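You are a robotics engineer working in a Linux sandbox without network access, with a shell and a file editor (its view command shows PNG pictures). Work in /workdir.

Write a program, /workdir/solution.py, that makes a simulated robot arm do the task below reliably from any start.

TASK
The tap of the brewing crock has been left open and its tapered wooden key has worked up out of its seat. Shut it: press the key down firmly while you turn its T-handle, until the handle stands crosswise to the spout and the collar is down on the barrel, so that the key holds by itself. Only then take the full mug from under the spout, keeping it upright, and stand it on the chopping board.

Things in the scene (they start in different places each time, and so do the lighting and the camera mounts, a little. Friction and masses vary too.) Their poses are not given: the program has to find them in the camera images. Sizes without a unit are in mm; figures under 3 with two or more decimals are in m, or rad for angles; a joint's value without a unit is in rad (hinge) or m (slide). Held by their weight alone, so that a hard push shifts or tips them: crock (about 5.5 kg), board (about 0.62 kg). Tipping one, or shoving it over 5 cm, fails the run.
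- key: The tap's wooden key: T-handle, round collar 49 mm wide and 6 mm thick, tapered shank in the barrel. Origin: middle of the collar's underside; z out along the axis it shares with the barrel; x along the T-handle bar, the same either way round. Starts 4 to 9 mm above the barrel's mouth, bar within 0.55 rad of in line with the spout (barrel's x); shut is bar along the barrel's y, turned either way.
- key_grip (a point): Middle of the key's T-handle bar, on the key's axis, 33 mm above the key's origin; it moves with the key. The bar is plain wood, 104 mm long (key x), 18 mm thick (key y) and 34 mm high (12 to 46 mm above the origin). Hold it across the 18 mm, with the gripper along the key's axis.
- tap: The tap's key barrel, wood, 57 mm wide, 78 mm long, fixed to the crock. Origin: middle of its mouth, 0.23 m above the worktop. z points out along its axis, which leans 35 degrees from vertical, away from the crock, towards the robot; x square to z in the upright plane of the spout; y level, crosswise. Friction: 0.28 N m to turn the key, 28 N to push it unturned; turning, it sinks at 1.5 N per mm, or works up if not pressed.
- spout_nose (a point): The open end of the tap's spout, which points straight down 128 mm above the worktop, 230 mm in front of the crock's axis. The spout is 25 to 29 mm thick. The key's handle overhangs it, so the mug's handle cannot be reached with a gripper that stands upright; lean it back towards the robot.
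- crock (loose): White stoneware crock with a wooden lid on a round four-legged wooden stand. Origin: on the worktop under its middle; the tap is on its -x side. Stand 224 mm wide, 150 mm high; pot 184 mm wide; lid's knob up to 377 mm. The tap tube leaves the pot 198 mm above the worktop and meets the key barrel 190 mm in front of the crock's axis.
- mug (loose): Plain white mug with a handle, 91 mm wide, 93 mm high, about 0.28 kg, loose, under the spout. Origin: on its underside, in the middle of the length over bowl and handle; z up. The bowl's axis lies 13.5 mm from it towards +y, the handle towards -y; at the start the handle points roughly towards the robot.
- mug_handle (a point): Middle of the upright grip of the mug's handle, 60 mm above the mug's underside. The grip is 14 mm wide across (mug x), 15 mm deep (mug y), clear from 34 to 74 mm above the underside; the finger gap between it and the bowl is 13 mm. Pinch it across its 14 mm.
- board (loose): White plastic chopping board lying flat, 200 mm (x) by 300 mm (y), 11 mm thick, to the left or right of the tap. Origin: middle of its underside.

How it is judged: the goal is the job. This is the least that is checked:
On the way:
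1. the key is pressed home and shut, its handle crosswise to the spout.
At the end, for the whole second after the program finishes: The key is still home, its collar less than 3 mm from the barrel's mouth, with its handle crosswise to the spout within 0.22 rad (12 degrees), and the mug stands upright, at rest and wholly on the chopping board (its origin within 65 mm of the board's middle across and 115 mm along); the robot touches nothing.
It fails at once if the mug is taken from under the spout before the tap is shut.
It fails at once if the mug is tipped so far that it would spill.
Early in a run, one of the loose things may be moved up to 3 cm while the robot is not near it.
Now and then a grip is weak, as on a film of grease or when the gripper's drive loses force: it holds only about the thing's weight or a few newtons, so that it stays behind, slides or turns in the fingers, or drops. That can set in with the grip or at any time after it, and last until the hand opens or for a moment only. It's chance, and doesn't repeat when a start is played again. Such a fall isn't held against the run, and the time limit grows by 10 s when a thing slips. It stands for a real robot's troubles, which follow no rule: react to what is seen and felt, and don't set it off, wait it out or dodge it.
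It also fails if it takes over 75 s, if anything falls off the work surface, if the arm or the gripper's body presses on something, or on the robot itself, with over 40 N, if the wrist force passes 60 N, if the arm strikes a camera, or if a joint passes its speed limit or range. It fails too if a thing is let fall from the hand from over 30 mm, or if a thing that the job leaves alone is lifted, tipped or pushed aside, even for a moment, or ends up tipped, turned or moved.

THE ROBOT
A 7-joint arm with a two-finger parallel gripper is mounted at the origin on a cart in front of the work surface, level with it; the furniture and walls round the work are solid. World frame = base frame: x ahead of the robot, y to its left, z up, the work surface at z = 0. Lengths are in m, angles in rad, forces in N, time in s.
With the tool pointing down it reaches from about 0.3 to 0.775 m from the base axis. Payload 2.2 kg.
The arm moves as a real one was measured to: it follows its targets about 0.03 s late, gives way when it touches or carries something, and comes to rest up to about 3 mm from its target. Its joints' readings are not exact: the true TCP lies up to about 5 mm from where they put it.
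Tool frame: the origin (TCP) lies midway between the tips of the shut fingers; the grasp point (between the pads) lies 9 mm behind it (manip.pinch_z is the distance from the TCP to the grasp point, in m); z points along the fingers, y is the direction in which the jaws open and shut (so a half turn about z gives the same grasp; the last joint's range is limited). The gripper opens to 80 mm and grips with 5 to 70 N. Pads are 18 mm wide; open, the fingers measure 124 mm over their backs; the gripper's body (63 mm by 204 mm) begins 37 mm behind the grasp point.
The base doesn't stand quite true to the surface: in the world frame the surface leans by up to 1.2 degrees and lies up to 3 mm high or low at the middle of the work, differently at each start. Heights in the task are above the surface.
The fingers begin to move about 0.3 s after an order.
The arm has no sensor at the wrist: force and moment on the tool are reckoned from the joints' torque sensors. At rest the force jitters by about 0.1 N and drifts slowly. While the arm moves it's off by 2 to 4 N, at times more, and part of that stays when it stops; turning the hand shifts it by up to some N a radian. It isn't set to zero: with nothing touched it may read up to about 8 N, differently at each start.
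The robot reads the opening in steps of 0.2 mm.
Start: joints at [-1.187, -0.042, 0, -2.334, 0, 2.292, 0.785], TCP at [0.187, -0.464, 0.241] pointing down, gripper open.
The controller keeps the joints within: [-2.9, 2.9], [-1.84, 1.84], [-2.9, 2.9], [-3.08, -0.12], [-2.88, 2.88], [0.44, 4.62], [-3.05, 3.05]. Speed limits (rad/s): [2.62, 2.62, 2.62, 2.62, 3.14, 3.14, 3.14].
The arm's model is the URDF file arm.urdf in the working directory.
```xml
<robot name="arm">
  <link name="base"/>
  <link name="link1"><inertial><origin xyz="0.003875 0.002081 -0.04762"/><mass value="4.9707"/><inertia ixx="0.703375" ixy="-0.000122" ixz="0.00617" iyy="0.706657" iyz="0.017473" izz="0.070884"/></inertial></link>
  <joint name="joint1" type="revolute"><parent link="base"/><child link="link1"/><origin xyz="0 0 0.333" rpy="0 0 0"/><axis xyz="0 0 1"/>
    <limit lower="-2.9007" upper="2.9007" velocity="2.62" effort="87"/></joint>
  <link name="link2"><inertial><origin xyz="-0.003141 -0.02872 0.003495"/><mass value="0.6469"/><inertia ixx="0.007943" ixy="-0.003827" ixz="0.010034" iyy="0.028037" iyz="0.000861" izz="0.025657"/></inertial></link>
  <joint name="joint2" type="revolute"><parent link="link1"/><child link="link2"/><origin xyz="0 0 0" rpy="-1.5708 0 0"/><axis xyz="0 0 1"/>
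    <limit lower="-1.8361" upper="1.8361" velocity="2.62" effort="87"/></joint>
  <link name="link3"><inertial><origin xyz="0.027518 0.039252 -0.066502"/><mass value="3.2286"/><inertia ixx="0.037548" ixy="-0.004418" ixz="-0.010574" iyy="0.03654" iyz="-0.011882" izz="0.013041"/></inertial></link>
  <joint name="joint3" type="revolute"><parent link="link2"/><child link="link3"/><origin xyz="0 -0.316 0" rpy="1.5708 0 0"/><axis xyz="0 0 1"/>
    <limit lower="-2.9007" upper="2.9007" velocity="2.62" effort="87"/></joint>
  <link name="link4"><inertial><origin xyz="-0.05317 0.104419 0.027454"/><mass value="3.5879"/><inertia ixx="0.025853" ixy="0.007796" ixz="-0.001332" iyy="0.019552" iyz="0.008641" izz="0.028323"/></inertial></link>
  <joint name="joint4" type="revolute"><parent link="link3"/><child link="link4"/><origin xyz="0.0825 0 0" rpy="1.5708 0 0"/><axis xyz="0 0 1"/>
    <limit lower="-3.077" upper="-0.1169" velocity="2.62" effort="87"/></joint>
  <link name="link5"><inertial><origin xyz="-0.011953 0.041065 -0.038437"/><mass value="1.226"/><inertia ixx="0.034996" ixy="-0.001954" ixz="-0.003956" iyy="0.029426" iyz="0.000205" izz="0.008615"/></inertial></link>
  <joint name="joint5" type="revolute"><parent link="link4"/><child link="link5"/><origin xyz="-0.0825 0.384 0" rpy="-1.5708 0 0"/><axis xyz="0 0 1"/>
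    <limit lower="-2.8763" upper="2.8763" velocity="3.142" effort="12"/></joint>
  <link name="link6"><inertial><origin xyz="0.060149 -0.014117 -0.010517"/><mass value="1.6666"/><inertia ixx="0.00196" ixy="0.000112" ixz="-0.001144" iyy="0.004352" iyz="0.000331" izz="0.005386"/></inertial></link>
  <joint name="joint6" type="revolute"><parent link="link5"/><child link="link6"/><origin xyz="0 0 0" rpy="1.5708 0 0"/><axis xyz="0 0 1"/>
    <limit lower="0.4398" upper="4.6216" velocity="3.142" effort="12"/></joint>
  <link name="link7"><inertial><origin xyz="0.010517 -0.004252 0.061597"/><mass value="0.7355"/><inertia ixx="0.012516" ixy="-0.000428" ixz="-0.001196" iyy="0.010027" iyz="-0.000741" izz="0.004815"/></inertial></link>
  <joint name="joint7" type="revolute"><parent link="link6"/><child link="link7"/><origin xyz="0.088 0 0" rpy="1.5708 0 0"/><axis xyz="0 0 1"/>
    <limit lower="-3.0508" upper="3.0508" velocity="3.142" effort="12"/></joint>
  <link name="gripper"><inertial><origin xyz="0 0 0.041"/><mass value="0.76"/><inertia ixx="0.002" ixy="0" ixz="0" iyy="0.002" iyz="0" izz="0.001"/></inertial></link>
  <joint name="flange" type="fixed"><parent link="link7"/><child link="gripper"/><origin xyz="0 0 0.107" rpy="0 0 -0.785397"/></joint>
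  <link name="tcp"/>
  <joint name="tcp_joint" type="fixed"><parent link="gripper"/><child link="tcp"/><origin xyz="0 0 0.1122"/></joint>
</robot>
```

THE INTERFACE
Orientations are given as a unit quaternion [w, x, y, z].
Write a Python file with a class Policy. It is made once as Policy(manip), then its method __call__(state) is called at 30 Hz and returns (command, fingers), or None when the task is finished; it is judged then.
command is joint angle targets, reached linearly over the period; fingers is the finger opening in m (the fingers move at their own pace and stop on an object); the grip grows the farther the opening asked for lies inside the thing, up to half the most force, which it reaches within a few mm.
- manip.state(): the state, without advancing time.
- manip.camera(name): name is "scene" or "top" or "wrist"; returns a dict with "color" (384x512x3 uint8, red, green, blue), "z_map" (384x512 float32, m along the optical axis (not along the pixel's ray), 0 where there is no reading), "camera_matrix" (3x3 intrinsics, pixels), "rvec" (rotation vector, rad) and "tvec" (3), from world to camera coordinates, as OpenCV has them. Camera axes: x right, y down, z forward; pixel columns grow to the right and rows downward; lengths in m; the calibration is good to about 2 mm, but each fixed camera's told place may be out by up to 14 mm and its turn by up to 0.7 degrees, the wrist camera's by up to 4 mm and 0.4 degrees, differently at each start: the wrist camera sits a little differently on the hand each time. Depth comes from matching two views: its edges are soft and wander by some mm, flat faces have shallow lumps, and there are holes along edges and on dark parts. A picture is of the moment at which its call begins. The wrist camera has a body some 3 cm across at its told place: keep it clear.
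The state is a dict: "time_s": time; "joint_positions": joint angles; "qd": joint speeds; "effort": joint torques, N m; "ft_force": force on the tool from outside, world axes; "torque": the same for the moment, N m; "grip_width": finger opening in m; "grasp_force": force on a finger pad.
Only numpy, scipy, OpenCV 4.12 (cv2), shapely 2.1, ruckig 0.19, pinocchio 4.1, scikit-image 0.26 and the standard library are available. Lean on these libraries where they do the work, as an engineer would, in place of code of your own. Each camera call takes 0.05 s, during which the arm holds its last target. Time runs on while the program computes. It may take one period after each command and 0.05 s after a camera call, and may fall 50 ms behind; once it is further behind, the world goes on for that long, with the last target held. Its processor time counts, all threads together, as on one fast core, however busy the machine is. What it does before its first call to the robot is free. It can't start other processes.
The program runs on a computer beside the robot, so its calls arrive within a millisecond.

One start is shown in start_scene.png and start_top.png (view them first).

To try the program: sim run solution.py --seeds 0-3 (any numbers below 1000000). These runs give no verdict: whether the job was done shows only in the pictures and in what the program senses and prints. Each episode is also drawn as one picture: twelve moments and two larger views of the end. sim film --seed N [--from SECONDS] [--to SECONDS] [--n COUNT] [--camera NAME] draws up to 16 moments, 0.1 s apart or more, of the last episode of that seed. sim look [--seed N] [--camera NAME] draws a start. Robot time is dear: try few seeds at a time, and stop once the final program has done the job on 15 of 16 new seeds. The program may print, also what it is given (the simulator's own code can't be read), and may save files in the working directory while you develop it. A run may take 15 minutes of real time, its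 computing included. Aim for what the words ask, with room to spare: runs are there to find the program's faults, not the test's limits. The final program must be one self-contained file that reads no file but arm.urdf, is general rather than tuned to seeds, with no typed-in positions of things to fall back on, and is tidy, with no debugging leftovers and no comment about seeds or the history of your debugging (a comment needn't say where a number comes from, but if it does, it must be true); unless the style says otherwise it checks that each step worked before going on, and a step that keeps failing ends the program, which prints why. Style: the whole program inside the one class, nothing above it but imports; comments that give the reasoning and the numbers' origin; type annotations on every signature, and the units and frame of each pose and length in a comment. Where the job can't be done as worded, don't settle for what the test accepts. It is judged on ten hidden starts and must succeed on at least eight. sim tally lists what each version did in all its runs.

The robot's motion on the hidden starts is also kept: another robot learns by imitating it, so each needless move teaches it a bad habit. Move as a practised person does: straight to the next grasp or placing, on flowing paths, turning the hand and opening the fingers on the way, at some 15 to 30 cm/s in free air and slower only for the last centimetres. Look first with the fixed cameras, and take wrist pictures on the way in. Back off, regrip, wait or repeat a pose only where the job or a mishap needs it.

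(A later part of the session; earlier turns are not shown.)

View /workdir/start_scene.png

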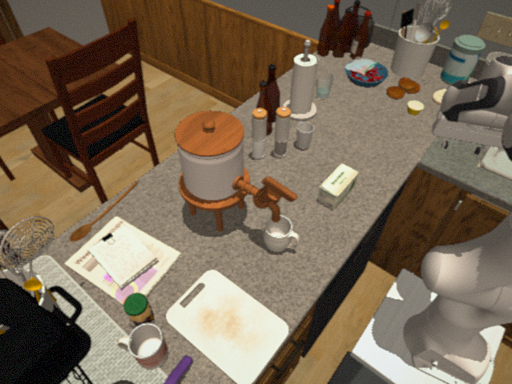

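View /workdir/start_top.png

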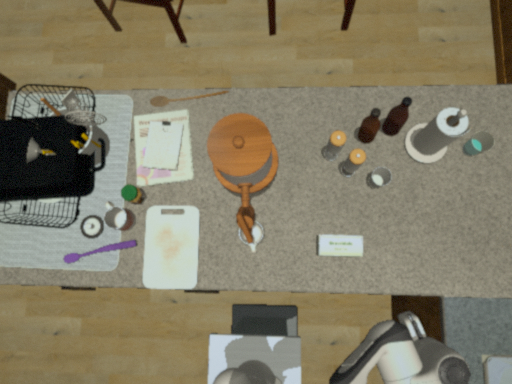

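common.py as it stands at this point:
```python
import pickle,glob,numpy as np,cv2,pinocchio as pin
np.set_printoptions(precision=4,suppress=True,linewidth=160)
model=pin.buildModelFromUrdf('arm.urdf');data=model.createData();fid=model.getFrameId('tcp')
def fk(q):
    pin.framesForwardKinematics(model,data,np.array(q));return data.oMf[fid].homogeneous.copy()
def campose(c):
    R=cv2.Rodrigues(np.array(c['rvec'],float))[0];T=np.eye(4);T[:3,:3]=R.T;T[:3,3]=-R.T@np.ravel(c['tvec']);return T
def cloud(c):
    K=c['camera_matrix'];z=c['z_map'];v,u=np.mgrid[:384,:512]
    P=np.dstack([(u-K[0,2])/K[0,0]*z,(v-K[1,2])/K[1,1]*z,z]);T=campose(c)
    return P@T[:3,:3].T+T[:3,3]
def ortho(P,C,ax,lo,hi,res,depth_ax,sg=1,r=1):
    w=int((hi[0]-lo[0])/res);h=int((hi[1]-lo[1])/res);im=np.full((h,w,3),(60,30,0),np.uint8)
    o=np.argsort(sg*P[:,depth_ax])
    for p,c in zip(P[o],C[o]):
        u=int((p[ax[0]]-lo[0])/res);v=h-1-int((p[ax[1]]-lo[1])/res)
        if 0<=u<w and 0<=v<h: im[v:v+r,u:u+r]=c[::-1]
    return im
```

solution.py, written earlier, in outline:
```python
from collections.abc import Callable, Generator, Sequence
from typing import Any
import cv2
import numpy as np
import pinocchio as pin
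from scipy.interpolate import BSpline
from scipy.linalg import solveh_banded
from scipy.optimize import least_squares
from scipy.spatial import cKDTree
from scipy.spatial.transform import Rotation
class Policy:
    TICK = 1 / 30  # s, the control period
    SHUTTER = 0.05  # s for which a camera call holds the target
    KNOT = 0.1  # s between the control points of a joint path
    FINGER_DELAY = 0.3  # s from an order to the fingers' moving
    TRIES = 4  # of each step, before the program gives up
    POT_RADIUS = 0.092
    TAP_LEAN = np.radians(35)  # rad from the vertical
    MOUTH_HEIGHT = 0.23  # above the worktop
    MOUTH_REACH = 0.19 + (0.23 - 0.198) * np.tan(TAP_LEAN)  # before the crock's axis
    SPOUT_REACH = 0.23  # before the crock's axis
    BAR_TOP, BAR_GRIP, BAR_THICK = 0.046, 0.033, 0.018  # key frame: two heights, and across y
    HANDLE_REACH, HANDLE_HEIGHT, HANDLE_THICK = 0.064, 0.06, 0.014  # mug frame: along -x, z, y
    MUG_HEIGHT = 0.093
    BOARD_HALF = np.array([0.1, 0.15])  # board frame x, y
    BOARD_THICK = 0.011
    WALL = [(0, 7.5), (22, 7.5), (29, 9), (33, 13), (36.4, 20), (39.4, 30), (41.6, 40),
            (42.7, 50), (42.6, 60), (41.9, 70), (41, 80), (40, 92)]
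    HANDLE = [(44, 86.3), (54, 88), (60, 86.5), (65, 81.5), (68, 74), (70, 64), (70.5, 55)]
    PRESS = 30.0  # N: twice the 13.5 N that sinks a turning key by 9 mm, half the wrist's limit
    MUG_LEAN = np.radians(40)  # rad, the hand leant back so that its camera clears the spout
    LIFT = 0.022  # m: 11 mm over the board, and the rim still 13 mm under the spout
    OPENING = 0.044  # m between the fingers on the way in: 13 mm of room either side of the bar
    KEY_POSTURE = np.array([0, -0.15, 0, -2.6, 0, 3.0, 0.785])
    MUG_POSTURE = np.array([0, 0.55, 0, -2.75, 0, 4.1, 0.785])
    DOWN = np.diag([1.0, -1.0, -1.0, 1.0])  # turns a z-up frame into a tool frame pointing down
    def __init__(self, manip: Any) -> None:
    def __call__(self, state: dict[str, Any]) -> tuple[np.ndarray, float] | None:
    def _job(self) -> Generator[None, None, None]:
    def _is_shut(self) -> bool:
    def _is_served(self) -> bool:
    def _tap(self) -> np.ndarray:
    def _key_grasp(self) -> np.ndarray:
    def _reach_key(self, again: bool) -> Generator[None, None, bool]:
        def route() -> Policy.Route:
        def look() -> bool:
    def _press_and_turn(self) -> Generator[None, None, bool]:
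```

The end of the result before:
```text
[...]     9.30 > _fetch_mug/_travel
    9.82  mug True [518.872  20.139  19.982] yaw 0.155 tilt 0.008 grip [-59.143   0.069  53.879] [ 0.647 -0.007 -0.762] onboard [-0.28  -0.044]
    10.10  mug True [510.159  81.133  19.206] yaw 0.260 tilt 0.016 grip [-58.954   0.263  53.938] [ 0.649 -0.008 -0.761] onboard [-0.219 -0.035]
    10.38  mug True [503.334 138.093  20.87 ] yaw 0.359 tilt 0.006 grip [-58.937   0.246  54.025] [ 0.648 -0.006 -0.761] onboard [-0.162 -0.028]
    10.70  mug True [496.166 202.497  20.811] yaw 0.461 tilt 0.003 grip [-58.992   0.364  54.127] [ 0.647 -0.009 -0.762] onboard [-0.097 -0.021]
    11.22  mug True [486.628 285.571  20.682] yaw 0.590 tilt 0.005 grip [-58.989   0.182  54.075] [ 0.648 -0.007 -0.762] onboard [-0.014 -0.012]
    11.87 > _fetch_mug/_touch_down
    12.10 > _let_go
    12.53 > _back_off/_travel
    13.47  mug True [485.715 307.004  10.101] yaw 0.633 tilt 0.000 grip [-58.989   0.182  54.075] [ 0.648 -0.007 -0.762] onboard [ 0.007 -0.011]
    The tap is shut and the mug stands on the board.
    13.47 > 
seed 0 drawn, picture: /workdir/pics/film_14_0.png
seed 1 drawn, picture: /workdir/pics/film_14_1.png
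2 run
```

```bash
cd /workdir; cat > tr.py <<'E'
from common import *
import sys
np.set_printoptions(precision=2,suppress=True,linewidth=200,sign=' ',floatmode='fixed')
d=pickle.load(open(sys.argv[1],'rb'));a,b=map(float,sys.argv[2:4]);step=int(sys.argv[4]) if len(sys.argv)>4 else 1
L=[l for l in d['log'] if a<=l[0]['time_s']<=b];tap=L[0][5] if len(sys.argv)<6 else np.eye(4);f0=L[0][0]['ft_force'];R=tap[:3,:3];I=np.linalg.inv(tap)
for s,c,f,ph,dt,_ in L[::step]:
    T=I@fk(s['joint_positions']);C=I@fk(c)
    print('%.2f'%s['time_s'],T[:3,3]*1e3,(C-T)[:3,3]*1e3,'ax',T[:2,2]*57.3,'roll %.3f'%np.arctan2(T[1,0],T[0,0]),'F',(s['ft_force']-f0)@R,'M',(s['torque']-L[0][0]['torque'])@R,'%.1f %.1f'%(s['grip_width']*1e3,s['grasp_force']),ph[-10:])
E
python tr.py data/r_4488871129.pkl 3.4 6.5 2; python tr.py data/r_4488871129.pkl 9.4 11.7 4;  python tr.py data/r_4488871677.pkl 9.0 12.6 2 w
cat > pv.py <<'E'
from common import *
import sys
d=pickle.load(open(sys.argv[1],'rb'));ims=[]
for n,c,s in d['pics']:
    if n=='wrist' and s['time_s']>0:
        im=c['color'][...,::-1].copy();cv2.putText(im,'%.2f'%s['time_s'],(5,25),0,.8,(0,255,255),2);ims.append(im)
ims=ims[:20]
while len(ims)%4: ims.append(ims[0]*0)
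cv2.imwrite('a.png',cv2.resize(np.vstack([np.hstack(ims[i:i+4]) for i in range(0,len(ims),4)]),None,fx=.75,fy=.75,interpolation=cv2.INTER_AREA))
E
python pv.py data/r_4488871677.pkl
```

View /workdir/a.png

View /workdir/pics/film_14_1.png

```text
3.40 [ 1.41 -0.95 43.93] [ 1.57  0.94 -2.78] ax [-0.20  0.02] roll 0.031 F [ 0.00  0.00  0.00] M [ 0.00  0.00  0.00] 44.0 0.0 ey/_travel
3.47 [ 1.66 -0.71 40.88] [ 1.33  0.71 -2.43] ax [-0.19 -0.02] roll 0.031 F [-0.66  0.70  0.67] M [ 0.14  0.06  0.02] 44.0 0.0 ey/_travel
3.53 [ 1.64 -0.59 38.22] [ 1.36  0.60 -2.02] ax [-0.19 -0.02] roll 0.030 F [-0.89  1.26  0.45] M [ 0.22  0.14  0.04] 44.0 0.0 ey/_travel
3.60 [ 1.58 -0.68 35.97] [ 1.41  0.68 -1.49] ax [-0.19 -0.01] roll 0.030 F [-1.28  0.64  0.03] M [ 0.11  0.17  0.05] 44.0 0.0 ey/_travel
3.67 [ 1.63 -0.78 34.21] [ 1.36  0.78 -0.59] ax [-0.20 -0.00] roll 0.030 F [-1.05  0.39 -0.46] M [ 0.06  0.17  0.05] 44.0 0.0 ey/_travel
3.73 [ 1.81 -0.81 33.20] [ 1.18  0.81  0.30] ax [-0.20  0.01] roll 0.030 F [-1.20  0.61 -1.04] M [ 0.08  0.20  0.05] 40.6 0.0 ey/_travel
3.80 [ 1.99 -0.72 33.04] [ 1.15  0.82  0.52] ax [-0.19  0.02] roll 0.030 F [-1.17  0.33 -0.30] M [ 0.04  0.18  0.05] 34.7 0.0 _pinch
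3.87 [ 2.14 -0.39 33.14] [ 1.26  0.64  0.54] ax [-0.17  0.04] roll 0.031 F [-1.28  0.16 -0.63] M [ 0.02  0.20  0.06] 28.3 0.0 _pinch
3.93 [ 2.36 -0.03 33.27] [ 1.25  0.31  0.48] ax [-0.13  0.06] roll 0.031 F [-1.46  0.49 -0.41] M [ 0.08  0.20  0.07] 21.6 0.0 _pinch
4.00 [  2.54   0.06  33.34] [ 1.16  0.19  0.09] ax [-0.10  0.05] roll 0.031 F [-2.18  0.67  0.49] M [ 0.07  0.39  0.06] 17.7 35.0 s_and_turn
4.07 [  2.50   0.02  33.32] [ 1.29  0.16 -1.71] ax [-0.09  0.03] roll 0.031 F [-1.46  1.10  0.71] M [ 0.16  0.28  0.06] 17.7 35.0 s_and_turn
4.13 [  2.52   0.02  33.13] [ 1.34  0.06 -4.27] ax [-0.05  0.00] roll 0.031 F [-3.47 -0.21  9.29] M [-0.12  0.80  0.08] 17.7 35.0 s_and_turn
4.20 [  2.51   0.01  32.94] [ 1.28 -0.04 -6.62] ax [ 0.04 -0.01] roll 0.032 F [-5.79 -0.34 17.85] M [-0.22  1.30  0.11] 17.7 35.0 s_and_turn
4.27 [ 2.51 -0.04 32.78] [ 1.03 -0.14 -7.84] ax [ 0.16  0.01] roll 0.035 F [-6.95 -1.11 24.16] M [-0.42  1.59  0.07] 17.7 35.0 s_and_turn
4.33 [ 2.44 -0.02 32.62] [ 0.81 -0.31 -8.74] ax [ 0.25 -0.00] roll 0.052 F [-7.26 -1.33 24.88] M [-0.52  1.61 -0.04] 17.7 35.0 s_and_turn
4.40 [  2.43   0.03  32.12] [ 0.42 -0.59 -9.00] ax [ 0.26 -0.03] roll 0.097 F [-8.10 -2.57 27.09] M [-0.79  1.80  0.01] 17.7 35.0 s_and_turn
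4.47 [  2.35   0.09  31.48] [ 0.26 -0.82 -9.23] ax [ 0.23 -0.04] roll 0.164 F [-5.31 -2.54 25.65] M [-0.74  1.20 -0.11] 17.7 35.0 s_and_turn
4.53 [  2.36   0.13  30.64] [ 0.05 -1.10 -8.99] ax [ 0.19 -0.01] roll 0.245 F [-5.50 -3.26 27.79] M [-0.83  1.23 -0.06] 17.7 35.0 s_and_turn
4.60 [  2.31   0.14  29.87] [-0.06 -1.34 -9.05] ax [ 0.15  0.04] roll 0.325 F [-5.19 -2.92 26.04] M [-0.73  1.13 -0.05] 17.7 35.0 s_and_turn
4.67 [  2.27   0.19  29.07] [-0.28 -1.66 -9.00] ax [ 0.11  0.07] roll 0.405 F [-6.60 -3.21 25.80] M [-0.74  1.34  0.03] 17.7 35.0 s_and_turn
4.73 [  2.22   0.23  28.27] [-0.38 -1.94 -9.03] ax [ 0.08  0.10] roll 0.485 F [-5.18 -3.18 25.94] M [-0.72  1.08 -0.01] 17.7 35.0 s_and_turn
4.80 [  2.17   0.25  27.47] [-0.52 -2.25 -9.18] ax [ 0.05  0.12] roll 0.565 F [-5.70 -3.39 25.25] M [-0.78  1.12  0.03] 17.7 35.0 s_and_turn
4.87 [  2.12   0.26  26.66] [-0.64 -2.61 -9.27] ax [ 0.03  0.14] roll 0.645 F [-5.39 -4.60 25.66] M [-0.95  1.06  0.04] 17.7 35.0 s_and_turn
4.93 [  2.10   0.27  25.92] [-0.85 -2.92 -8.94] ax [ 0.02  0.17] roll 0.724 F [-6.92 -3.68 31.10] M [-0.84  1.40 -0.06] 17.7 35.0 s_and_turn
5.00 [  2.20   0.12  25.80] [-1.14 -3.14 -9.60] ax [ 0.06  0.17] roll 0.804 F [-5.92 -4.37 27.46] M [-0.86  1.11  0.00] 17.7 35.0 s_and_turn
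5.07 [ 2.35 -0.03 25.61] [-1.41 -3.39 -9.86] ax [ 0.08  0.16] roll 0.884 F [-3.69 -5.09 27.68] M [-0.96  0.67 -0.06] 17.7 35.0 s_and_turn
5.13 [ 2.55 -0.23 25.39] [-1.74 -3.64 -9.95] ax [ 0.10  0.15] roll 0.964 F [-3.71 -5.87 28.60] M [-1.07  0.65 -0.01] 17.7 35.0 s_and_turn
5.20 [ 2.75 -0.48 25.17] [-2.04 -3.94 -9.89] ax [ 0.11  0.14] roll 1.044 F [-3.40 -6.76 29.55] M [-1.16  0.59  0.03] 17.7 35.0 s_and_turn
5.27 [ 2.90 -0.76 24.98] [-2.18 -4.18 -9.97] ax [ 0.11  0.14] roll 1.124 F [-1.75 -6.75 29.03] M [-1.13  0.32  0.01] 17.7 35.0 s_and_turn
5.33 [ 3.01 -0.98 24.81] [ -2.30  -4.41 -10.29] ax [ 0.11  0.14] roll 1.204 F [-2.81 -5.72 28.01] M [-0.97  0.40 -0.00] 17.7 35.0 s_and_turn
5.40 [ 3.18 -1.27 24.63] [ -2.45  -4.59 -10.40] ax [ 0.12  0.13] roll 1.284 F [-1.44 -6.23 28.61] M [-1.04  0.13  0.01] 17.7 35.0 s_and_turn
5.47 [ 3.39 -1.62 24.41] [ -2.58  -4.84 -10.46] ax [ 0.12  0.11] roll 1.364 F [-0.68 -6.90 29.60] M [-1.10  0.03  0.03] 17.7 35.0 s_and_turn
5.53 [ 3.65 -2.09 24.14] [ -2.72  -5.00 -10.65] ax [ 0.12  0.10] roll 1.435 F [ 0.01 -7.73 28.12] M [-1.22 -0.17  0.07] 17.7 35.0 s_and_turn
5.60 [ 3.99 -2.64 23.85] [ -2.92  -5.05 -10.66] ax [ 0.14  0.10] roll 1.492 F [ 0.00 -7.15 29.27] M [-1.03 -0.16  0.05] 17.7 35.0 s_and_turn
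5.67 [ 4.37 -3.25 23.53] [ -3.11  -5.04 -10.68] ax [ 0.15  0.09] roll 1.534 F [ 1.37 -7.37 28.72] M [-1.09 -0.41  0.05] 17.7 35.0 s_and_turn
5.73 [ 4.76 -3.88 23.21] [ -3.26  -5.08 -10.76] ax [ 0.16  0.08] roll 1.562 F [ 2.13 -7.88 28.96] M [-1.14 -0.53  0.07] 17.7 35.0 s_and_turn
5.80 [ 5.19 -4.52 22.90] [ -3.47  -5.03 -10.82] ax [ 0.17  0.08] roll 1.571 F [ 1.33 -6.98 28.74] M [-0.95 -0.45  0.06] 17.7 35.0 s_and_turn
5.87 [ 5.58 -5.11 22.60] [ -3.61  -4.56 -10.32] ax [ 0.17  0.07] roll 1.570 F [ 1.80 -6.75 29.31] M [-0.90 -0.50  0.08] 17.7 35.0 _let_go
5.93 [ 5.84 -5.32 22.55] [-3.00 -3.28 -7.86] ax [ 0.19  0.07] roll 1.571 F [ 1.45 -7.39 26.65] M [-1.04 -0.43  0.09] 17.7 35.0 _let_go
6.00 [ 6.05 -5.14 22.71] [-1.99 -1.92 -4.57] ax [ 0.23  0.12] roll 1.571 F [ 0.33 -8.44 22.74] M [-1.30 -0.08  0.08] 17.7 35.0 _let_go
6.07 [ 6.12 -5.01 22.99] [-1.00 -0.69 -1.74] ax [ 0.27  0.14] roll 1.571 F [ 1.24 -8.51 12.47] M [-1.32 -0.29  0.08] 17.7 35.0 _let_go
6.13 [ 6.20 -4.87 23.21] [-0.62 -0.24 -0.61] ax [ 0.29  0.15] roll 1.570 F [ 1.55 -9.15  5.40] M [-1.47 -0.38  0.11] 17.7 35.0 _let_go
6.20 [ 6.24 -4.88 23.25] [-0.66 -0.23 -0.65] ax [ 0.29  0.14] roll 1.570 F [  3.41 -10.25  -1.71] M [-1.77 -0.73  0.29] 18.9 0.0 _let_go
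6.27 [ 5.54 -5.20 22.86] [ 0.04  0.10 -0.25] ax [ 0.19  0.08] roll 1.570 F [  2.25 -10.43  -2.14] M [-1.73 -0.62  0.32] 24.1 0.0 _let_go
6.33 [ 5.17 -5.24 22.66] [ 0.40  0.15  0.15] ax [ 0.15  0.08] roll 1.570 F [ 2.36 -9.88 -2.01] M [-1.66 -0.64  0.29] 30.3 0.0 ug/_travel
6.40 [ 5.17 -5.24 22.67] [ 0.36  0.25  1.58] ax [ 0.15  0.08] roll 1.570 F [  2.41 -10.06  -1.87] M [-1.67 -0.65  0.29] 36.9 0.0 ug/_travel
6.47 [ 5.38 -5.33 22.89] [ 0.00  0.60  4.87] ax [ 0.16  0.09] roll 1.570 F [ 2.26 -9.79 -2.05] M [-1.65 -0.62  0.30] 42.1 0.0 ug/_travel
9.40 [ 0.46 -0.57 26.71] [ 1.08  0.53 -0.17] ax [-0.20 -0.02] roll 1.537 F [ 0.00  0.00  0.00] M [ 0.00  0.00  0.00] 40.6 0.0 ey/_travel
9.53 [ 0.82 -0.48 26.31] [ 1.10  0.66  0.33] ax [-0.17  0.01] roll 1.537 F [-0.12 -0.44  0.14] M [-0.06 -0.01  0.01] 28.3 0.0 _pinch
9.67 [ 2.13 -0.41 26.52] [-0.04  0.67 -0.20] ax [-0.04  0.03] roll 1.536 F [ 2.15 -1.05  1.10] M [-0.10 -0.53  0.05] 17.7 34.8 s_and_turn
9.80 [ 2.10 -0.39 26.32] [ 0.12  0.43 -4.49] ax [-0.01  0.00] roll 1.537 F [-0.99 -1.91  9.37] M [-0.40  0.32  0.09] 17.7 34.8 s_and_turn
9.93 [ 2.07 -0.53 25.95] [-0.48  0.23 -7.86] ax [ 0.18  0.03] roll 1.536 F [-4.77 -2.65 26.36] M [-0.54  1.23  0.18] 17.7 34.8 s_and_turn
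10.07 [ 2.19 -0.61 25.67] [-1.60  0.13 -8.73] ax [ 0.27  0.12] roll 1.473 F [-5.15 -1.25 29.65] M [-0.25  1.33  0.31] 17.7 35.0 s_and_turn
10.20 [ 2.28 -0.60 25.62] [-2.49  0.28 -9.42] ax [ 0.27  0.12] roll 1.325 F [-4.84 -0.30 29.46] M [-0.15  1.13  0.26] 17.7 35.0 s_and_turn
10.33 [ 2.41 -0.66 25.57] [-3.43  0.46 -9.81] ax [ 0.28  0.12] roll 1.165 F [-3.73  0.58 30.69] M [-0.01  0.86  0.21] 17.7 35.0 s_and_turn
10.47 [ 2.51 -0.68 25.54] [ -4.35   0.81 -10.07] ax [ 0.29  0.11] roll 1.013 F [-3.57  2.34 29.81] M [ 0.19  0.74  0.14] 17.7 35.0 s_and_turn
10.60 [ 2.56 -0.71 25.53] [ -5.21   1.23 -10.17] ax [ 0.30  0.07] roll 0.913 F [-2.76  1.76 31.07] M [ 0.10  0.57  0.13] 17.7 35.0 s_and_turn
10.73 [ 2.57 -0.68 25.50] [ -5.76   1.49 -10.02] ax [ 0.26 -0.00] roll 0.874 F [-2.16  0.82 32.08] M [-0.07  0.34  0.11] 17.7 35.0 s_and_turn
10.87 [ 2.46 -0.58 25.44] [ -6.03   1.58 -10.07] ax [ 0.23 -0.08] roll 0.911 F [-0.83  0.78 30.47] M [-0.13 -0.01 -0.38] 17.7 35.0 s_and_turn
11.00 [ 2.38 -0.44 25.43] [-6.50  1.56 -9.78] ax [ 0.22 -0.10] roll 1.041 F [-2.76 -0.79 31.86] M [-0.57  0.30 -0.38] 17.7 35.0 s_and_turn
11.13 [ 2.13 -0.38 25.44] [-6.90  1.38 -9.31] ax [ 0.20 -0.10] roll 1.203 F [-2.21 -3.12 32.04] M [-0.82  0.20 -0.30] 17.7 35.0 s_and_turn
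11.27 [ 1.87 -0.38 25.43] [-7.20  1.18 -9.22] ax [ 0.18 -0.10] roll 1.363 F [-2.03 -3.43 32.26] M [-0.87  0.17 -0.25] 17.7 35.0 s_and_turn
11.40 [ 1.68 -0.45 25.43] [-7.35  1.09 -9.11] ax [ 0.13 -0.08] roll 1.490 F [-0.19 -2.83 31.60] M [-0.68 -0.17 -0.28] 17.7 35.0 s_and_turn
11.53 [ 1.57 -0.48 25.42] [-7.36  1.08 -9.20] ax [ 0.08 -0.06] roll 1.560 F [ 0.67 -2.37 31.63] M [-0.57 -0.33 -0.28] 17.7 35.0 s_and_turn
11.67 [ 1.56 -0.48 25.43] [-7.11  1.05 -8.89] ax [ 0.06 -0.03] roll 1.568 F [ 0.79 -2.37 30.93] M [-0.57 -0.38 -0.30] 17.7 35.0 _let_go
9.02 [462.87  -8.12  53.10] [ 0.45  0.88  0.36] ax [ 35.42   4.04] roll 0.113 F [ 0.00  0.00  0.00] M [ 0.00  0.00  0.00] 37.9 0.0 ug/_travel
9.13 [462.99  -8.12  53.16] [ 0.44  1.14  0.40] ax [ 35.44   4.05] roll 0.113 F [-0.20 -0.10  0.20] M [-0.00 -0.01 -0.02] 26.6 0.0 mug/_pinch
9.20 [463.08  -8.05  53.30] [ 0.42  1.32  0.32] ax [ 35.47   4.04] roll 0.113 F [-0.06 -0.14  0.41] M [-0.00 -0.02 -0.02] 19.9 0.0 mug/_pinch
9.27 [463.24  -7.76  53.46] [ 0.29  1.14  0.16] ax [ 35.51   4.04] roll 0.113 F [-0.12 -0.12  0.24] M [-0.09  0.01 -0.03] 13.3 10.2 mug/_pinch
9.38 [463.33  -7.49  53.51] [ 0.20  0.86  0.30] ax [ 35.52   4.02] roll 0.112 F [-0.82  0.02  0.32] M [-0.01  0.07 -0.01] 13.3 35.0 ug/_travel
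9.45 [463.35  -7.48  53.51] [ 0.19  0.84  1.50] ax [ 35.52   4.02] roll 0.112 F [-0.50 -0.05  0.26] M [ 0.00  0.06 -0.01] 13.3 35.0 ug/_travel
9.52 [463.46  -7.49  53.71] [ 0.08  1.05  4.33] ax [ 35.54   4.02] roll 0.112 F [-0.16  0.60 -1.12] M [ 0.00  0.17  0.04] 13.3 35.0 ug/_travel
9.58 [463.79  -7.35  55.04] [-0.33  2.12  7.97] ax [ 35.56   4.01] roll 0.112 F [-0.38  0.58 -3.03] M [-0.11  0.54  0.04] 13.3 35.0 ug/_travel
9.65 [463.85  -6.34  58.69] [-0.79  5.22  9.85] ax [ 35.50   4.06] roll 0.113 F [ 0.45 -0.60 -2.90] M [-0.18  0.57 -0.07] 13.3 35.0 ug/_travel
9.72 [464.01  -2.69  65.49] [-1.72  9.43  7.41] ax [ 35.54   4.38] roll 0.123 F [ 0.70 -0.47 -1.79] M [-0.25  0.41 -0.05] 13.3 35.0 ug/_travel
9.78 [ 463.33    4.89   72.22] [-2.54 17.27  3.07] ax [ 35.47   4.97] roll 0.139 F [-0.74 -2.49 -0.72] M [-0.23  0.25 -0.22] 13.3 35.0 ug/_travel
9.90 [ 459.63   27.79   75.77] [-0.48 11.23  0.21] ax [ 34.92   6.61] roll 0.176 F [-0.88 -0.84 -2.70] M [-0.24  0.51 -0.11] 13.3 35.0 ug/_travel
9.97 [ 458.00   40.21   74.76] [-0.05 11.14  1.43] ax [ 34.68   7.38] roll 0.200 F [ 0.08 -1.70 -4.82] M [-0.16  0.70 -0.10] 13.3 35.0 ug/_travel
10.03 [ 456.87   53.26   74.37] [-0.14 10.41  1.92] ax [ 34.50   8.21] roll 0.222 F [ 1.20 -0.58 -2.52] M [-0.16  0.48  0.00] 13.3 35.0 ug/_travel
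10.10 [ 455.55   66.32   74.32] [-0.93 18.87  1.98] ax [ 34.34   9.06] roll 0.248 F [ 1.44 -2.89 -2.52] M [-0.45  0.44 -0.28] 13.3 35.0 ug/_travel
10.22 [ 453.18   86.00   74.41] [  0.28  11.50   1.87] ax [ 34.10  10.27] roll 0.284 F [ 2.14 -2.27 -3.67] M [-0.34  0.59 -0.14] 13.3 35.0 ug/_travel
10.28 [ 451.84   97.96   74.73] [  0.48  11.85   1.52] ax [ 33.93  11.14] roll 0.310 F [ 0.83 -1.16 -2.70] M [-0.32  0.48 -0.03] 13.3 35.0 ug/_travel
10.35 [ 450.61  110.88   75.35] [  0.21  15.93   0.91] ax [ 33.79  12.04] roll 0.332 F [ 0.53 -1.14 -2.00] M [-0.31  0.42 -0.01] 13.3 35.0 ug/_travel
10.47 [ 448.41  133.12   75.48] [  0.99  10.71   0.81] ax [ 33.41  13.36] roll 0.367 F [ 1.63 -0.41 -2.00] M [-0.55  0.41 -0.05] 13.3 35.0 ug/_travel
10.53 [ 447.42  144.21   75.27] [  0.98  12.02   1.05] ax [ 33.14  14.04] roll 0.390 F [ 0.23  0.70 -2.93] M [-0.54  0.44  0.13] 13.3 35.0 ug/_travel
10.60 [ 446.46  156.89   75.40] [  0.96  11.74   0.95] ax [ 32.84  14.88] roll 0.410 F [ 1.68  0.40 -3.85] M [-0.49  0.56  0.11] 13.3 35.0 ug/_travel
10.67 [ 445.53  169.69   75.51] [  0.59  15.97   0.88] ax [ 32.51  15.65] roll 0.430 F [ 0.64 -0.18 -2.84] M [-0.47  0.44  0.06] 13.3 35.0 ug/_travel
10.78 [ 443.84  191.68   75.58] [  1.01  10.91   0.86] ax [ 31.90  16.87] roll 0.464 F [ 1.74 -1.64 -1.98] M [-0.62  0.32 -0.17] 13.3 35.0 ug/_travel
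10.85 [ 442.91  202.66   75.57] [  1.04  11.79   0.91] ax [ 31.53  17.53] roll 0.488 F [ 1.26  0.11 -2.50] M [-0.63  0.38  0.07] 13.3 35.0 ug/_travel
10.92 [ 441.88  214.87   75.63] [  1.24  10.47   0.89] ax [ 31.11  18.30] roll 0.508 F [ 0.69  0.45 -3.58] M [-0.58  0.45  0.13] 13.3 35.0 ug/_travel
10.98 [ 441.16  226.31   75.68] [ 1.23  8.47  0.87] ax [ 30.73  18.93] roll 0.526 F [ 0.37  0.77 -2.66] M [-0.55  0.35  0.16] 13.3 35.0 ug/_travel
11.05 [ 440.58  236.02   75.65] [ 1.18  6.82  0.94] ax [ 30.42  19.40] roll 0.541 F [ 1.12  1.40 -3.04] M [-0.58  0.39  0.19] 13.3 35.0 ug/_travel
11.12 [ 440.03  243.84   75.62] [ 1.20  5.86  1.01] ax [ 30.16  19.77] roll 0.554 F [ 0.46  1.00 -3.96] M [-0.62  0.43  0.17] 13.3 35.0 ug/_travel
11.18 [ 439.59  250.07   75.61] [ 1.06  7.43  1.04] ax [ 29.94  20.09] roll 0.566 F [ 0.56  0.24 -2.61] M [-0.61  0.32  0.11] 13.3 35.0 ug/_travel
11.30 [ 439.12  258.97   75.61] [ 1.09  4.76  0.81] ax [ 29.63  20.53] roll 0.580 F [ 0.32 -1.90 -3.61] M [-0.66  0.35 -0.10] 13.3 35.0 ug/_travel
11.37 [ 438.92  262.70   75.44] [ 1.05  4.63  0.24] ax [ 29.49  20.72] roll 0.589 F [ 1.02 -0.85 -2.70] M [-0.63  0.31  0.01] 13.3 35.0 ug/_travel
11.43 [ 438.58  266.44   74.89] [ 1.19  3.64 -0.59] ax [ 29.34  20.94] roll 0.595 F [ 0.27 -0.78 -2.62] M [-0.60  0.30  0.02] 13.3 35.0 ug/_travel
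11.50 [ 438.33  269.38   73.57] [ 1.31  2.54 -1.14] ax [ 29.21  21.09] roll 0.600 F [ 0.98 -0.77 -1.85] M [-0.56  0.25  0.02] 13.3 35.0 ug/_travel
11.57 [ 438.12  271.05   71.20] [ 1.42  1.89 -0.82] ax [ 29.06  21.13] roll 0.603 F [ 1.10 -0.37 -2.72] M [-0.61  0.31  0.05] 13.3 35.0 ug/_travel
11.63 [ 438.19  271.79   68.63] [ 1.30  1.61 -0.10] ax [ 28.96  21.14] roll 0.605 F [ 0.60 -0.38 -3.04] M [-0.65  0.34  0.05] 13.3 35.0 ug/_travel
11.70 [ 438.42  272.04   66.62] [ 1.04  1.50  0.59] ax [ 28.98  21.18] roll 0.606 F [ 0.44 -1.03 -3.26] M [-0.67  0.31  0.02] 13.3 35.0 ug/_travel
11.77 [ 438.53  272.15   65.34] [ 0.91  1.42  1.36] ax [ 29.02  21.24] roll 0.606 F [ 0.39 -0.73 -2.88] M [-0.59  0.22  0.05] 13.3 35.0 ug/_travel
11.83 [ 438.70  272.32   65.25] [ 0.75  1.25  1.40] ax [ 29.09  21.31] roll 0.606 F [ 0.08 -1.11 -2.57] M [-0.56  0.19  0.01] 13.3 35.0 ug/_travel
11.90 [ 438.73  272.33   65.27] [ 0.69  1.24  0.41] ax [ 29.10  21.31] roll 0.606 F [ 0.20 -1.00 -2.64] M [-0.57  0.20  0.01] 13.3 35.0 touch_down
11.97 [ 438.65  272.30   65.07] [ 0.75  1.26 -0.37] ax [ 29.08  21.30] roll 0.606 F [ 0.25 -1.37 -1.93] M [-0.53  0.13 -0.01] 13.3 35.0 touch_down
12.03 [ 438.72  272.35   64.92] [ 0.65  1.21 -1.18] ax [ 29.12  21.33] roll 0.606 F [-0.02 -1.76  0.21] M [-0.41 -0.04 -0.01] 13.0 35.0 touch_down
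12.10 [ 438.96  272.45   64.70] [ 0.38  1.06 -1.40] ax [ 29.18  21.37] roll 0.606 F [-0.45 -1.94  1.77] M [-0.28 -0.21 -0.02] 13.3 35.0 _let_go
12.17 [ 439.17  272.60   64.56] [ 0.08  0.67 -0.93] ax [ 29.25  21.43] roll 0.606 F [-0.31 -2.04  2.06] M [-0.23 -0.26 -0.02] 13.3 35.0 _let_go
12.23 [ 439.19  272.63   64.56] [-0.06  0.28 -0.47] ax [ 29.26  21.44] roll 0.606 F [-0.20 -1.76  1.73] M [-0.27 -0.24 -0.02] 13.3 35.0 _let_go
12.30 [ 439.21  272.65   64.58] [-0.20 -0.06 -0.07] ax [ 29.26  21.44] roll 0.606 F [-0.21 -1.63  1.81] M [-0.27 -0.23 -0.02] 13.3 35.0 _let_go
12.37 [ 439.20  272.62   64.58] [-0.25 -0.17  0.12] ax [ 29.26  21.44] roll 0.606 F [-0.14 -1.61  1.35] M [-0.25 -0.22 -0.01] 13.3 35.0 _let_go
12.43 [ 439.22  272.59   64.57] [-0.26 -0.14  0.13] ax [ 29.26  21.43] roll 0.606 F [ 0.30 -1.51 -0.52] M [-0.35 -0.08 -0.02] 14.3 0.0 _let_go
12.50 [ 439.04  272.42   64.18] [-0.08  0.03  0.52] ax [ 29.19  21.38] roll 0.606 F [ 0.28 -0.98 -0.58] M [-0.39 -0.07  0.00] 19.4 0.0 _let_go
12.57 [ 438.99  272.40   64.10] [-0.10  0.00  0.70] ax [ 29.18  21.37] roll 0.606 F [ 0.39 -0.97 -0.05] M [-0.36 -0.13  0.01] 25.6 0.0 ff/_travel
```

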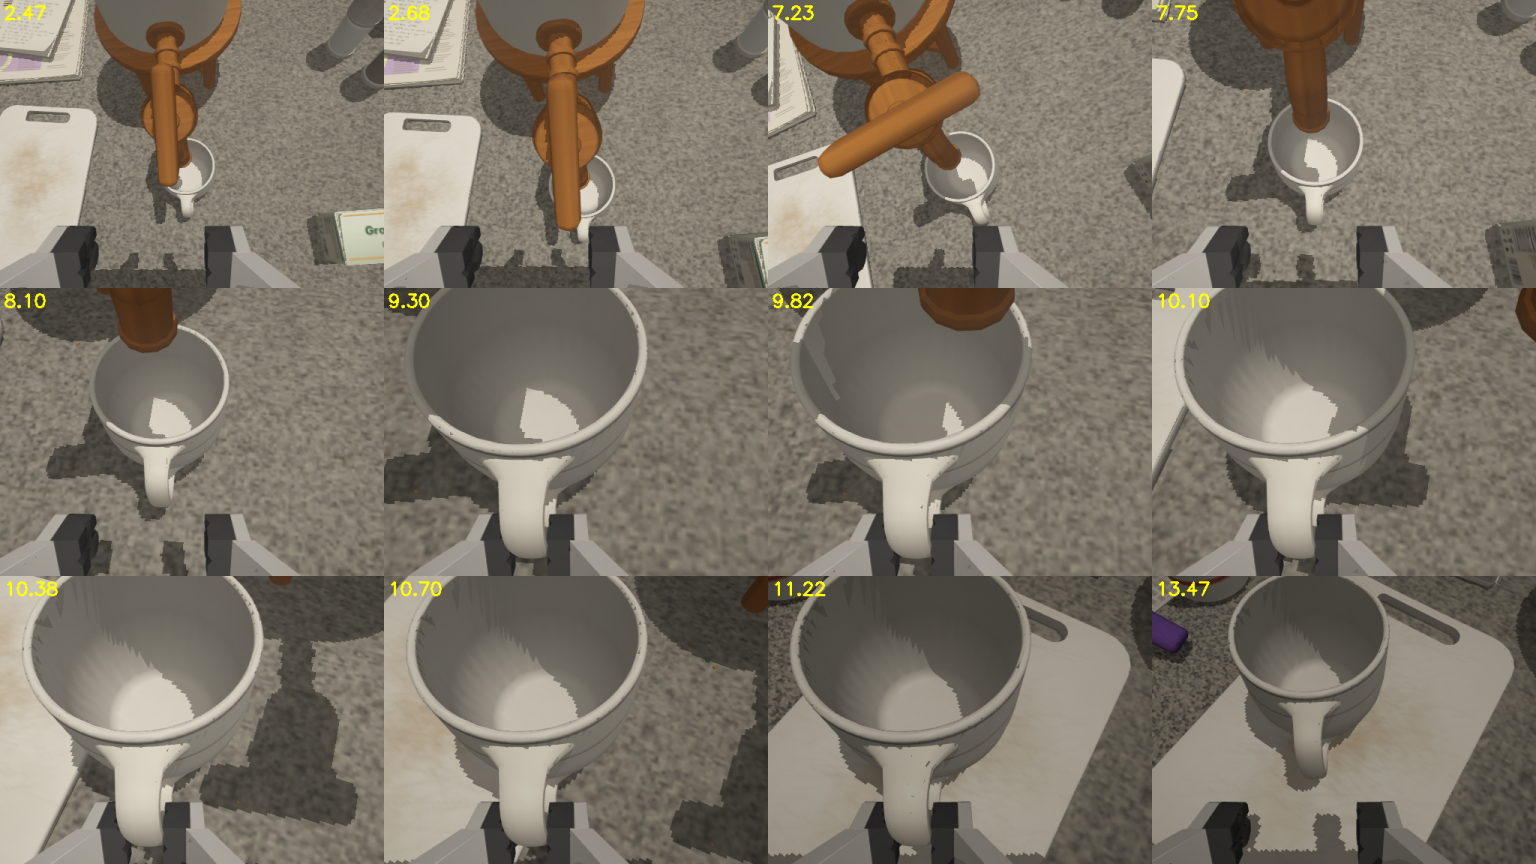

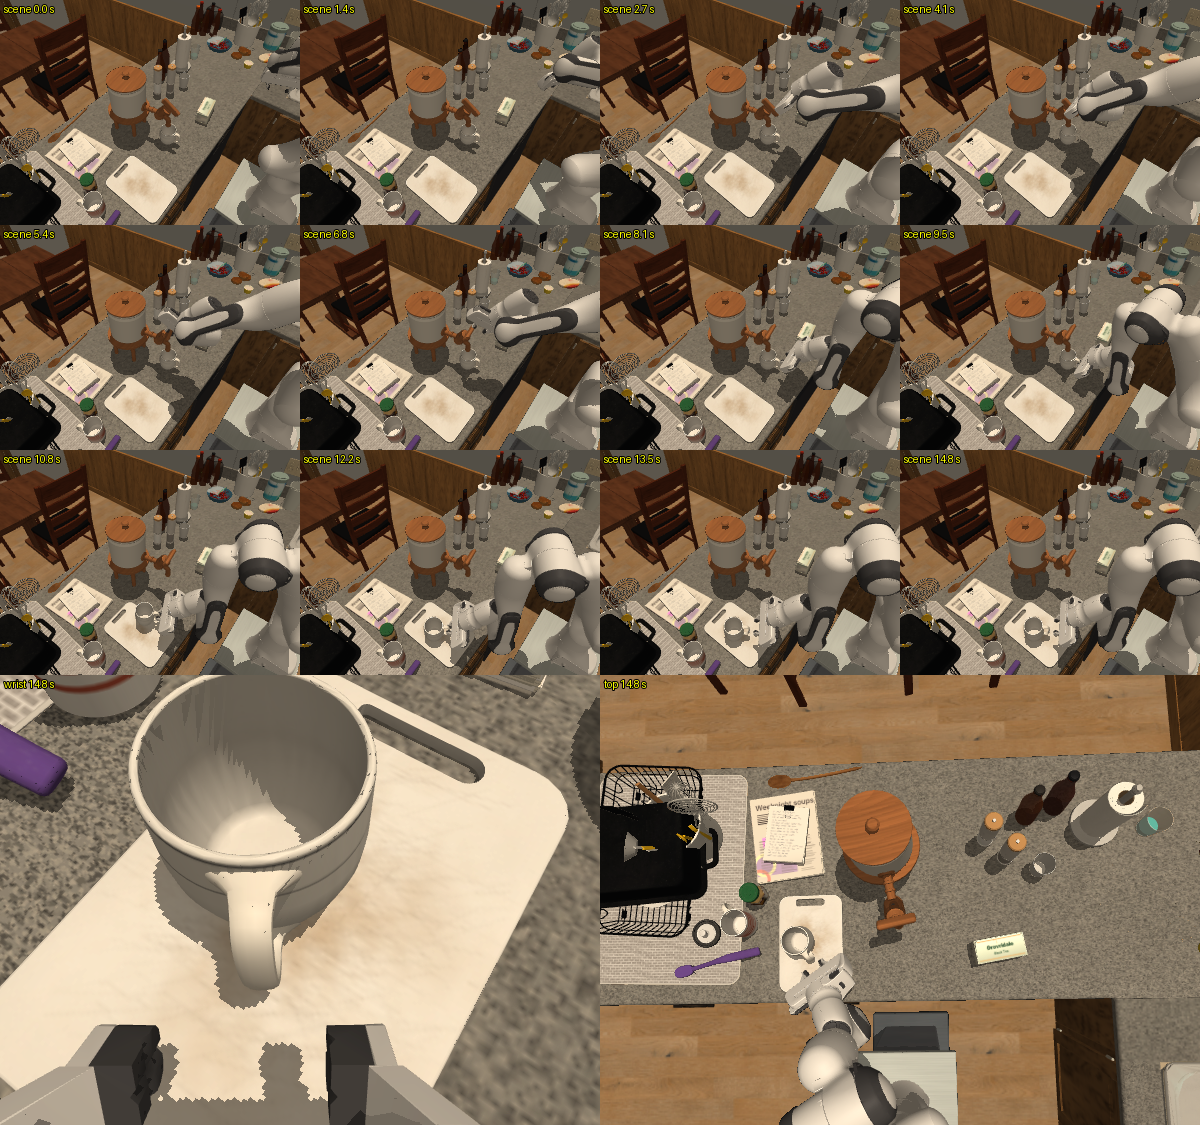

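```bash
cd /workdir; cat > v9.py <<'E'
from common import *
from solution import Policy
class M:
    pinch_z=.0088
    def camera(s,n): return s.p[n]
    def state(s): return s.st
rows=[];tops=[]
for f in sorted(glob.glob('data/r_*'))[:2]:
    d=pickle.load(open(f,'rb'));m=M();p=Policy(m);pics=d['pics'];m.p={n:c for n,c,s in pics[:2]};m.st=p.state=pics[0][2];p._survey();ims=[]
    tops+=[c['color'][120:330,100:420,::-1] for n,c,s in pics if n=='top']
    for n,c,s in pics[3:5]:
        m.p={n:c};m.st=s;p._see_key();P,_=p._wrist_cloud();P=p._cloud(c,1)+_[:3,:3]@p.eye_shift
        F=p._shift(p.key,z=-p.gap);F[:3,:3]=p._tap()[:3,:3];L=p._into(F,P);A=np.c_[np.hypot(L[:,0],L[:,1]),L[:,2],L[:,0]]
        im=ortho(A,np.where(A[:,2:]>0,[255,255,0],[0,255,255]),(0,1),(0,-.03),(.06001,.06001),.0002,2);im[300]=(0,0,255);ims.append(im)
        L=p._into(p.crock,P);t=L[(abs(L[:,1])<.004)&(L[:,0]<-.12)&(L[:,0]>-.155)&(L[:,2]<.225)&(L[:,2]>.19)];print(p.gap,np.percentile(t[:,2],[10,50,90]) if len(t) else 0)
    rows+=ims
cv2.imwrite('a.png',np.vstack([np.hstack(rows),np.hstack(tops)[:,:1200]]))
# joint stiffness
for f in sorted(glob.glob('data/r_*'))[:2]:
    L=[l for l in pickle.load(open(f,'rb'))['log'] if l[3]=='_press_and_turn']
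    a,b=L[0],L[9];print((b[0]['effort']-a[0]['effort']),((L[8][1]-b[0]['joint_positions'])-(a[1]-a[0]['joint_positions']))*1e3)
E
python v9.py; python tr.py data/r_4488871677.pkl 3.8 6.3 3
```

View /workdir/a.png

```text
0.00928239230238441 [0.2092 0.2103 0.2127]
0.0026843292410663466 [0.2094 0.2105 0.2127]
0.007862945894252543 [0.2084 0.2097 0.2123]
0.0013839201738885948 [0.2082 0.2093 0.2117]
[-1.1039  8.4103 -1.079  -0.7965  0.2904 -1.0759 -0.4616] [ -2.1605  27.0133  -1.7329  14.2848   2.2171   4.8865 -13.3361]
[ 1.0278  9.0072  1.1129 -0.7393 -0.2614 -1.12    0.4454] [ 1.2106 28.3385  1.7396 14.7291 -2.5841  6.2628 12.2331]
3.80 [ 1.33 -0.19 31.76] [ 1.48  0.31  0.52] ax [-0.18 -0.05] roll -0.094 F [ 0.00  0.00  0.00] M [ 0.00  0.00  0.00] 25.1 0.0 _pinch
3.90 [  1.83   0.09  31.90] [ 1.17  0.10  0.07] ax [-0.10 -0.02] roll -0.093 F [-1.87 -0.34  2.58] M [-0.23  0.40  0.01] 17.7 35.0 s_and_turn
4.00 [  1.72   0.04  31.84] [ 1.35  0.21 -3.18] ax [-0.07 -0.01] roll -0.093 F [-0.89  0.30  4.18] M [-0.01  0.19  0.02] 17.7 35.0 s_and_turn
4.10 [  1.75   0.06  31.52] [ 1.22  0.38 -7.02] ax [ 0.06 -0.07] roll -0.093 F [-5.38  2.15 18.94] M [ 0.36  1.18  0.10] 17.7 35.0 s_and_turn
4.20 [  1.64   0.08  31.18] [ 0.91  0.66 -8.82] ax [ 0.22 -0.12] roll -0.101 F [-6.39  2.46 27.20] M [ 0.53  1.42  0.05] 17.7 35.0 s_and_turn
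4.30 [  1.61   0.05  30.55] [ 0.55  0.93 -9.56] ax [ 0.27 -0.08] roll -0.159 F [-5.35  2.01 27.67] M [ 0.37  1.06  0.04] 17.7 35.0 s_and_turn
4.40 [ 2.18 -0.33 29.05] [-0.33  1.45 -9.57] ax [ 0.24 -0.06] roll -0.266 F [-5.32  0.38 27.23] M [ 0.32  0.94 -0.10] 17.7 35.0 s_and_turn
4.50 [ 2.61 -0.56 27.49] [-0.95  1.65 -9.42] ax [ 0.20 -0.09] roll -0.386 F [-3.67 -2.59 27.87] M [ 0.18  0.79 -0.25] 17.7 35.0 s_and_turn
4.60 [ 2.60 -0.61 26.31] [-1.05  1.66 -9.71] ax [ 0.15 -0.08] roll -0.506 F [-3.70 -2.37 28.07] M [ 0.10  0.66 -0.22] 17.7 35.0 s_and_turn
4.70 [ 2.56 -0.66 25.14] [-1.14  1.62 -9.59] ax [ 0.09 -0.06] roll -0.627 F [-4.26 -2.61 28.37] M [ 0.11  0.68 -0.26] 17.7 35.0 s_and_turn
4.80 [ 2.54 -0.70 23.95] [-1.15  1.64 -9.60] ax [ 0.04 -0.05] roll -0.746 F [-2.66 -2.37 28.59] M [ 0.16  0.68 -0.15] 17.7 35.0 s_and_turn
4.90 [ 2.65 -0.73 23.59] [-1.36  1.46 -9.58] ax [ 0.06 -0.06] roll -0.865 F [-3.95 -3.75 32.26] M [ 0.10  0.76 -0.12] 17.7 35.0 s_and_turn
5.00 [ 2.80 -0.84 23.41] [-1.75  1.16 -9.95] ax [ 0.07 -0.05] roll -0.985 F [-4.91 -5.14 31.20] M [ 0.18  0.68 -0.28] 17.7 35.0 s_and_turn
5.10 [ 3.00 -0.96 23.18] [ -2.10   1.00 -10.08] ax [ 0.08 -0.04] roll -1.105 F [-3.63 -3.53 31.31] M [ 0.28  0.58 -0.17] 17.7 35.0 s_and_turn
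5.20 [ 3.16 -1.06 23.01] [ -2.36   0.92 -10.07] ax [ 0.09 -0.03] roll -1.225 F [-3.54 -3.32 31.90] M [ 0.29  0.56 -0.17] 17.7 35.0 s_and_turn
5.30 [ 3.18 -1.12 22.92] [ -2.55   0.82 -10.15] ax [ 0.09 -0.03] roll -1.346 F [-4.97 -3.56 32.34] M [ 0.31  0.60 -0.27] 17.7 35.0 s_and_turn
5.40 [ 3.17 -1.11 22.90] [ -2.80   0.51 -10.12] ax [ 0.08 -0.03] roll -1.451 F [-4.85 -4.72 32.87] M [ 0.24  0.61 -0.26] 17.7 35.0 s_and_turn
5.50 [ 3.15 -1.17 22.89] [ -3.18   0.10 -10.05] ax [ 0.08 -0.03] roll -1.525 F [-6.29 -4.89 32.49] M [ 0.33  0.64 -0.35] 17.7 35.0 s_and_turn
5.60 [ 3.15 -1.18 22.89] [ -3.56  -0.24 -10.06] ax [ 0.08 -0.03] roll -1.564 F [-6.72 -3.87 32.82] M [ 0.39  0.63 -0.40] 17.7 35.0 s_and_turn
5.70 [ 3.13 -1.22 22.89] [-3.72 -0.43 -9.63] ax [ 0.08 -0.03] roll -1.569 F [-6.57 -3.79 32.85] M [ 0.48  0.61 -0.38] 17.7 35.0 _let_go
5.80 [ 3.21 -1.21 22.97] [-2.29 -0.27 -5.90] ax [ 0.09 -0.03] roll -1.569 F [-6.83 -4.32 29.76] M [ 0.36  0.68 -0.38] 17.7 35.0 _let_go
5.90 [ 3.36 -1.23 23.32] [-0.71 -0.05 -1.69] ax [ 0.13 -0.04] roll -1.569 F [-6.11 -6.06 15.71] M [-0.05  0.49 -0.49] 17.7 35.0 _let_go
6.00 [ 3.45 -1.24 23.51] [-0.32  0.01 -0.63] ax [ 0.15 -0.05] roll -1.569 F [-5.81 -7.07  8.56] M [-0.27  0.35 -0.56] 17.7 35.0 _let_go
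6.10 [ 2.90 -1.23 23.09] [ 0.23  0.01 -0.20] ax [ 0.08 -0.04] roll -1.570 F [-4.31 -7.21  2.48] M [-0.40  0.17 -0.65] 23.9 0.0 _let_go
6.20 [ 2.71 -1.21 22.89] [ 0.42 -0.00  0.69] ax [ 0.05 -0.03] roll -1.570 F [-4.34 -7.12  2.62] M [-0.41  0.15 -0.67] 33.5 0.0 ug/_travel
6.30 [ 2.92 -1.29 23.17] [ 0.13  0.16  4.85] ax [ 0.07 -0.05] roll -1.571 F [-4.98 -6.90  1.71] M [-0.38  0.20 -0.71] 42.1 0.0 ug/_travel
```

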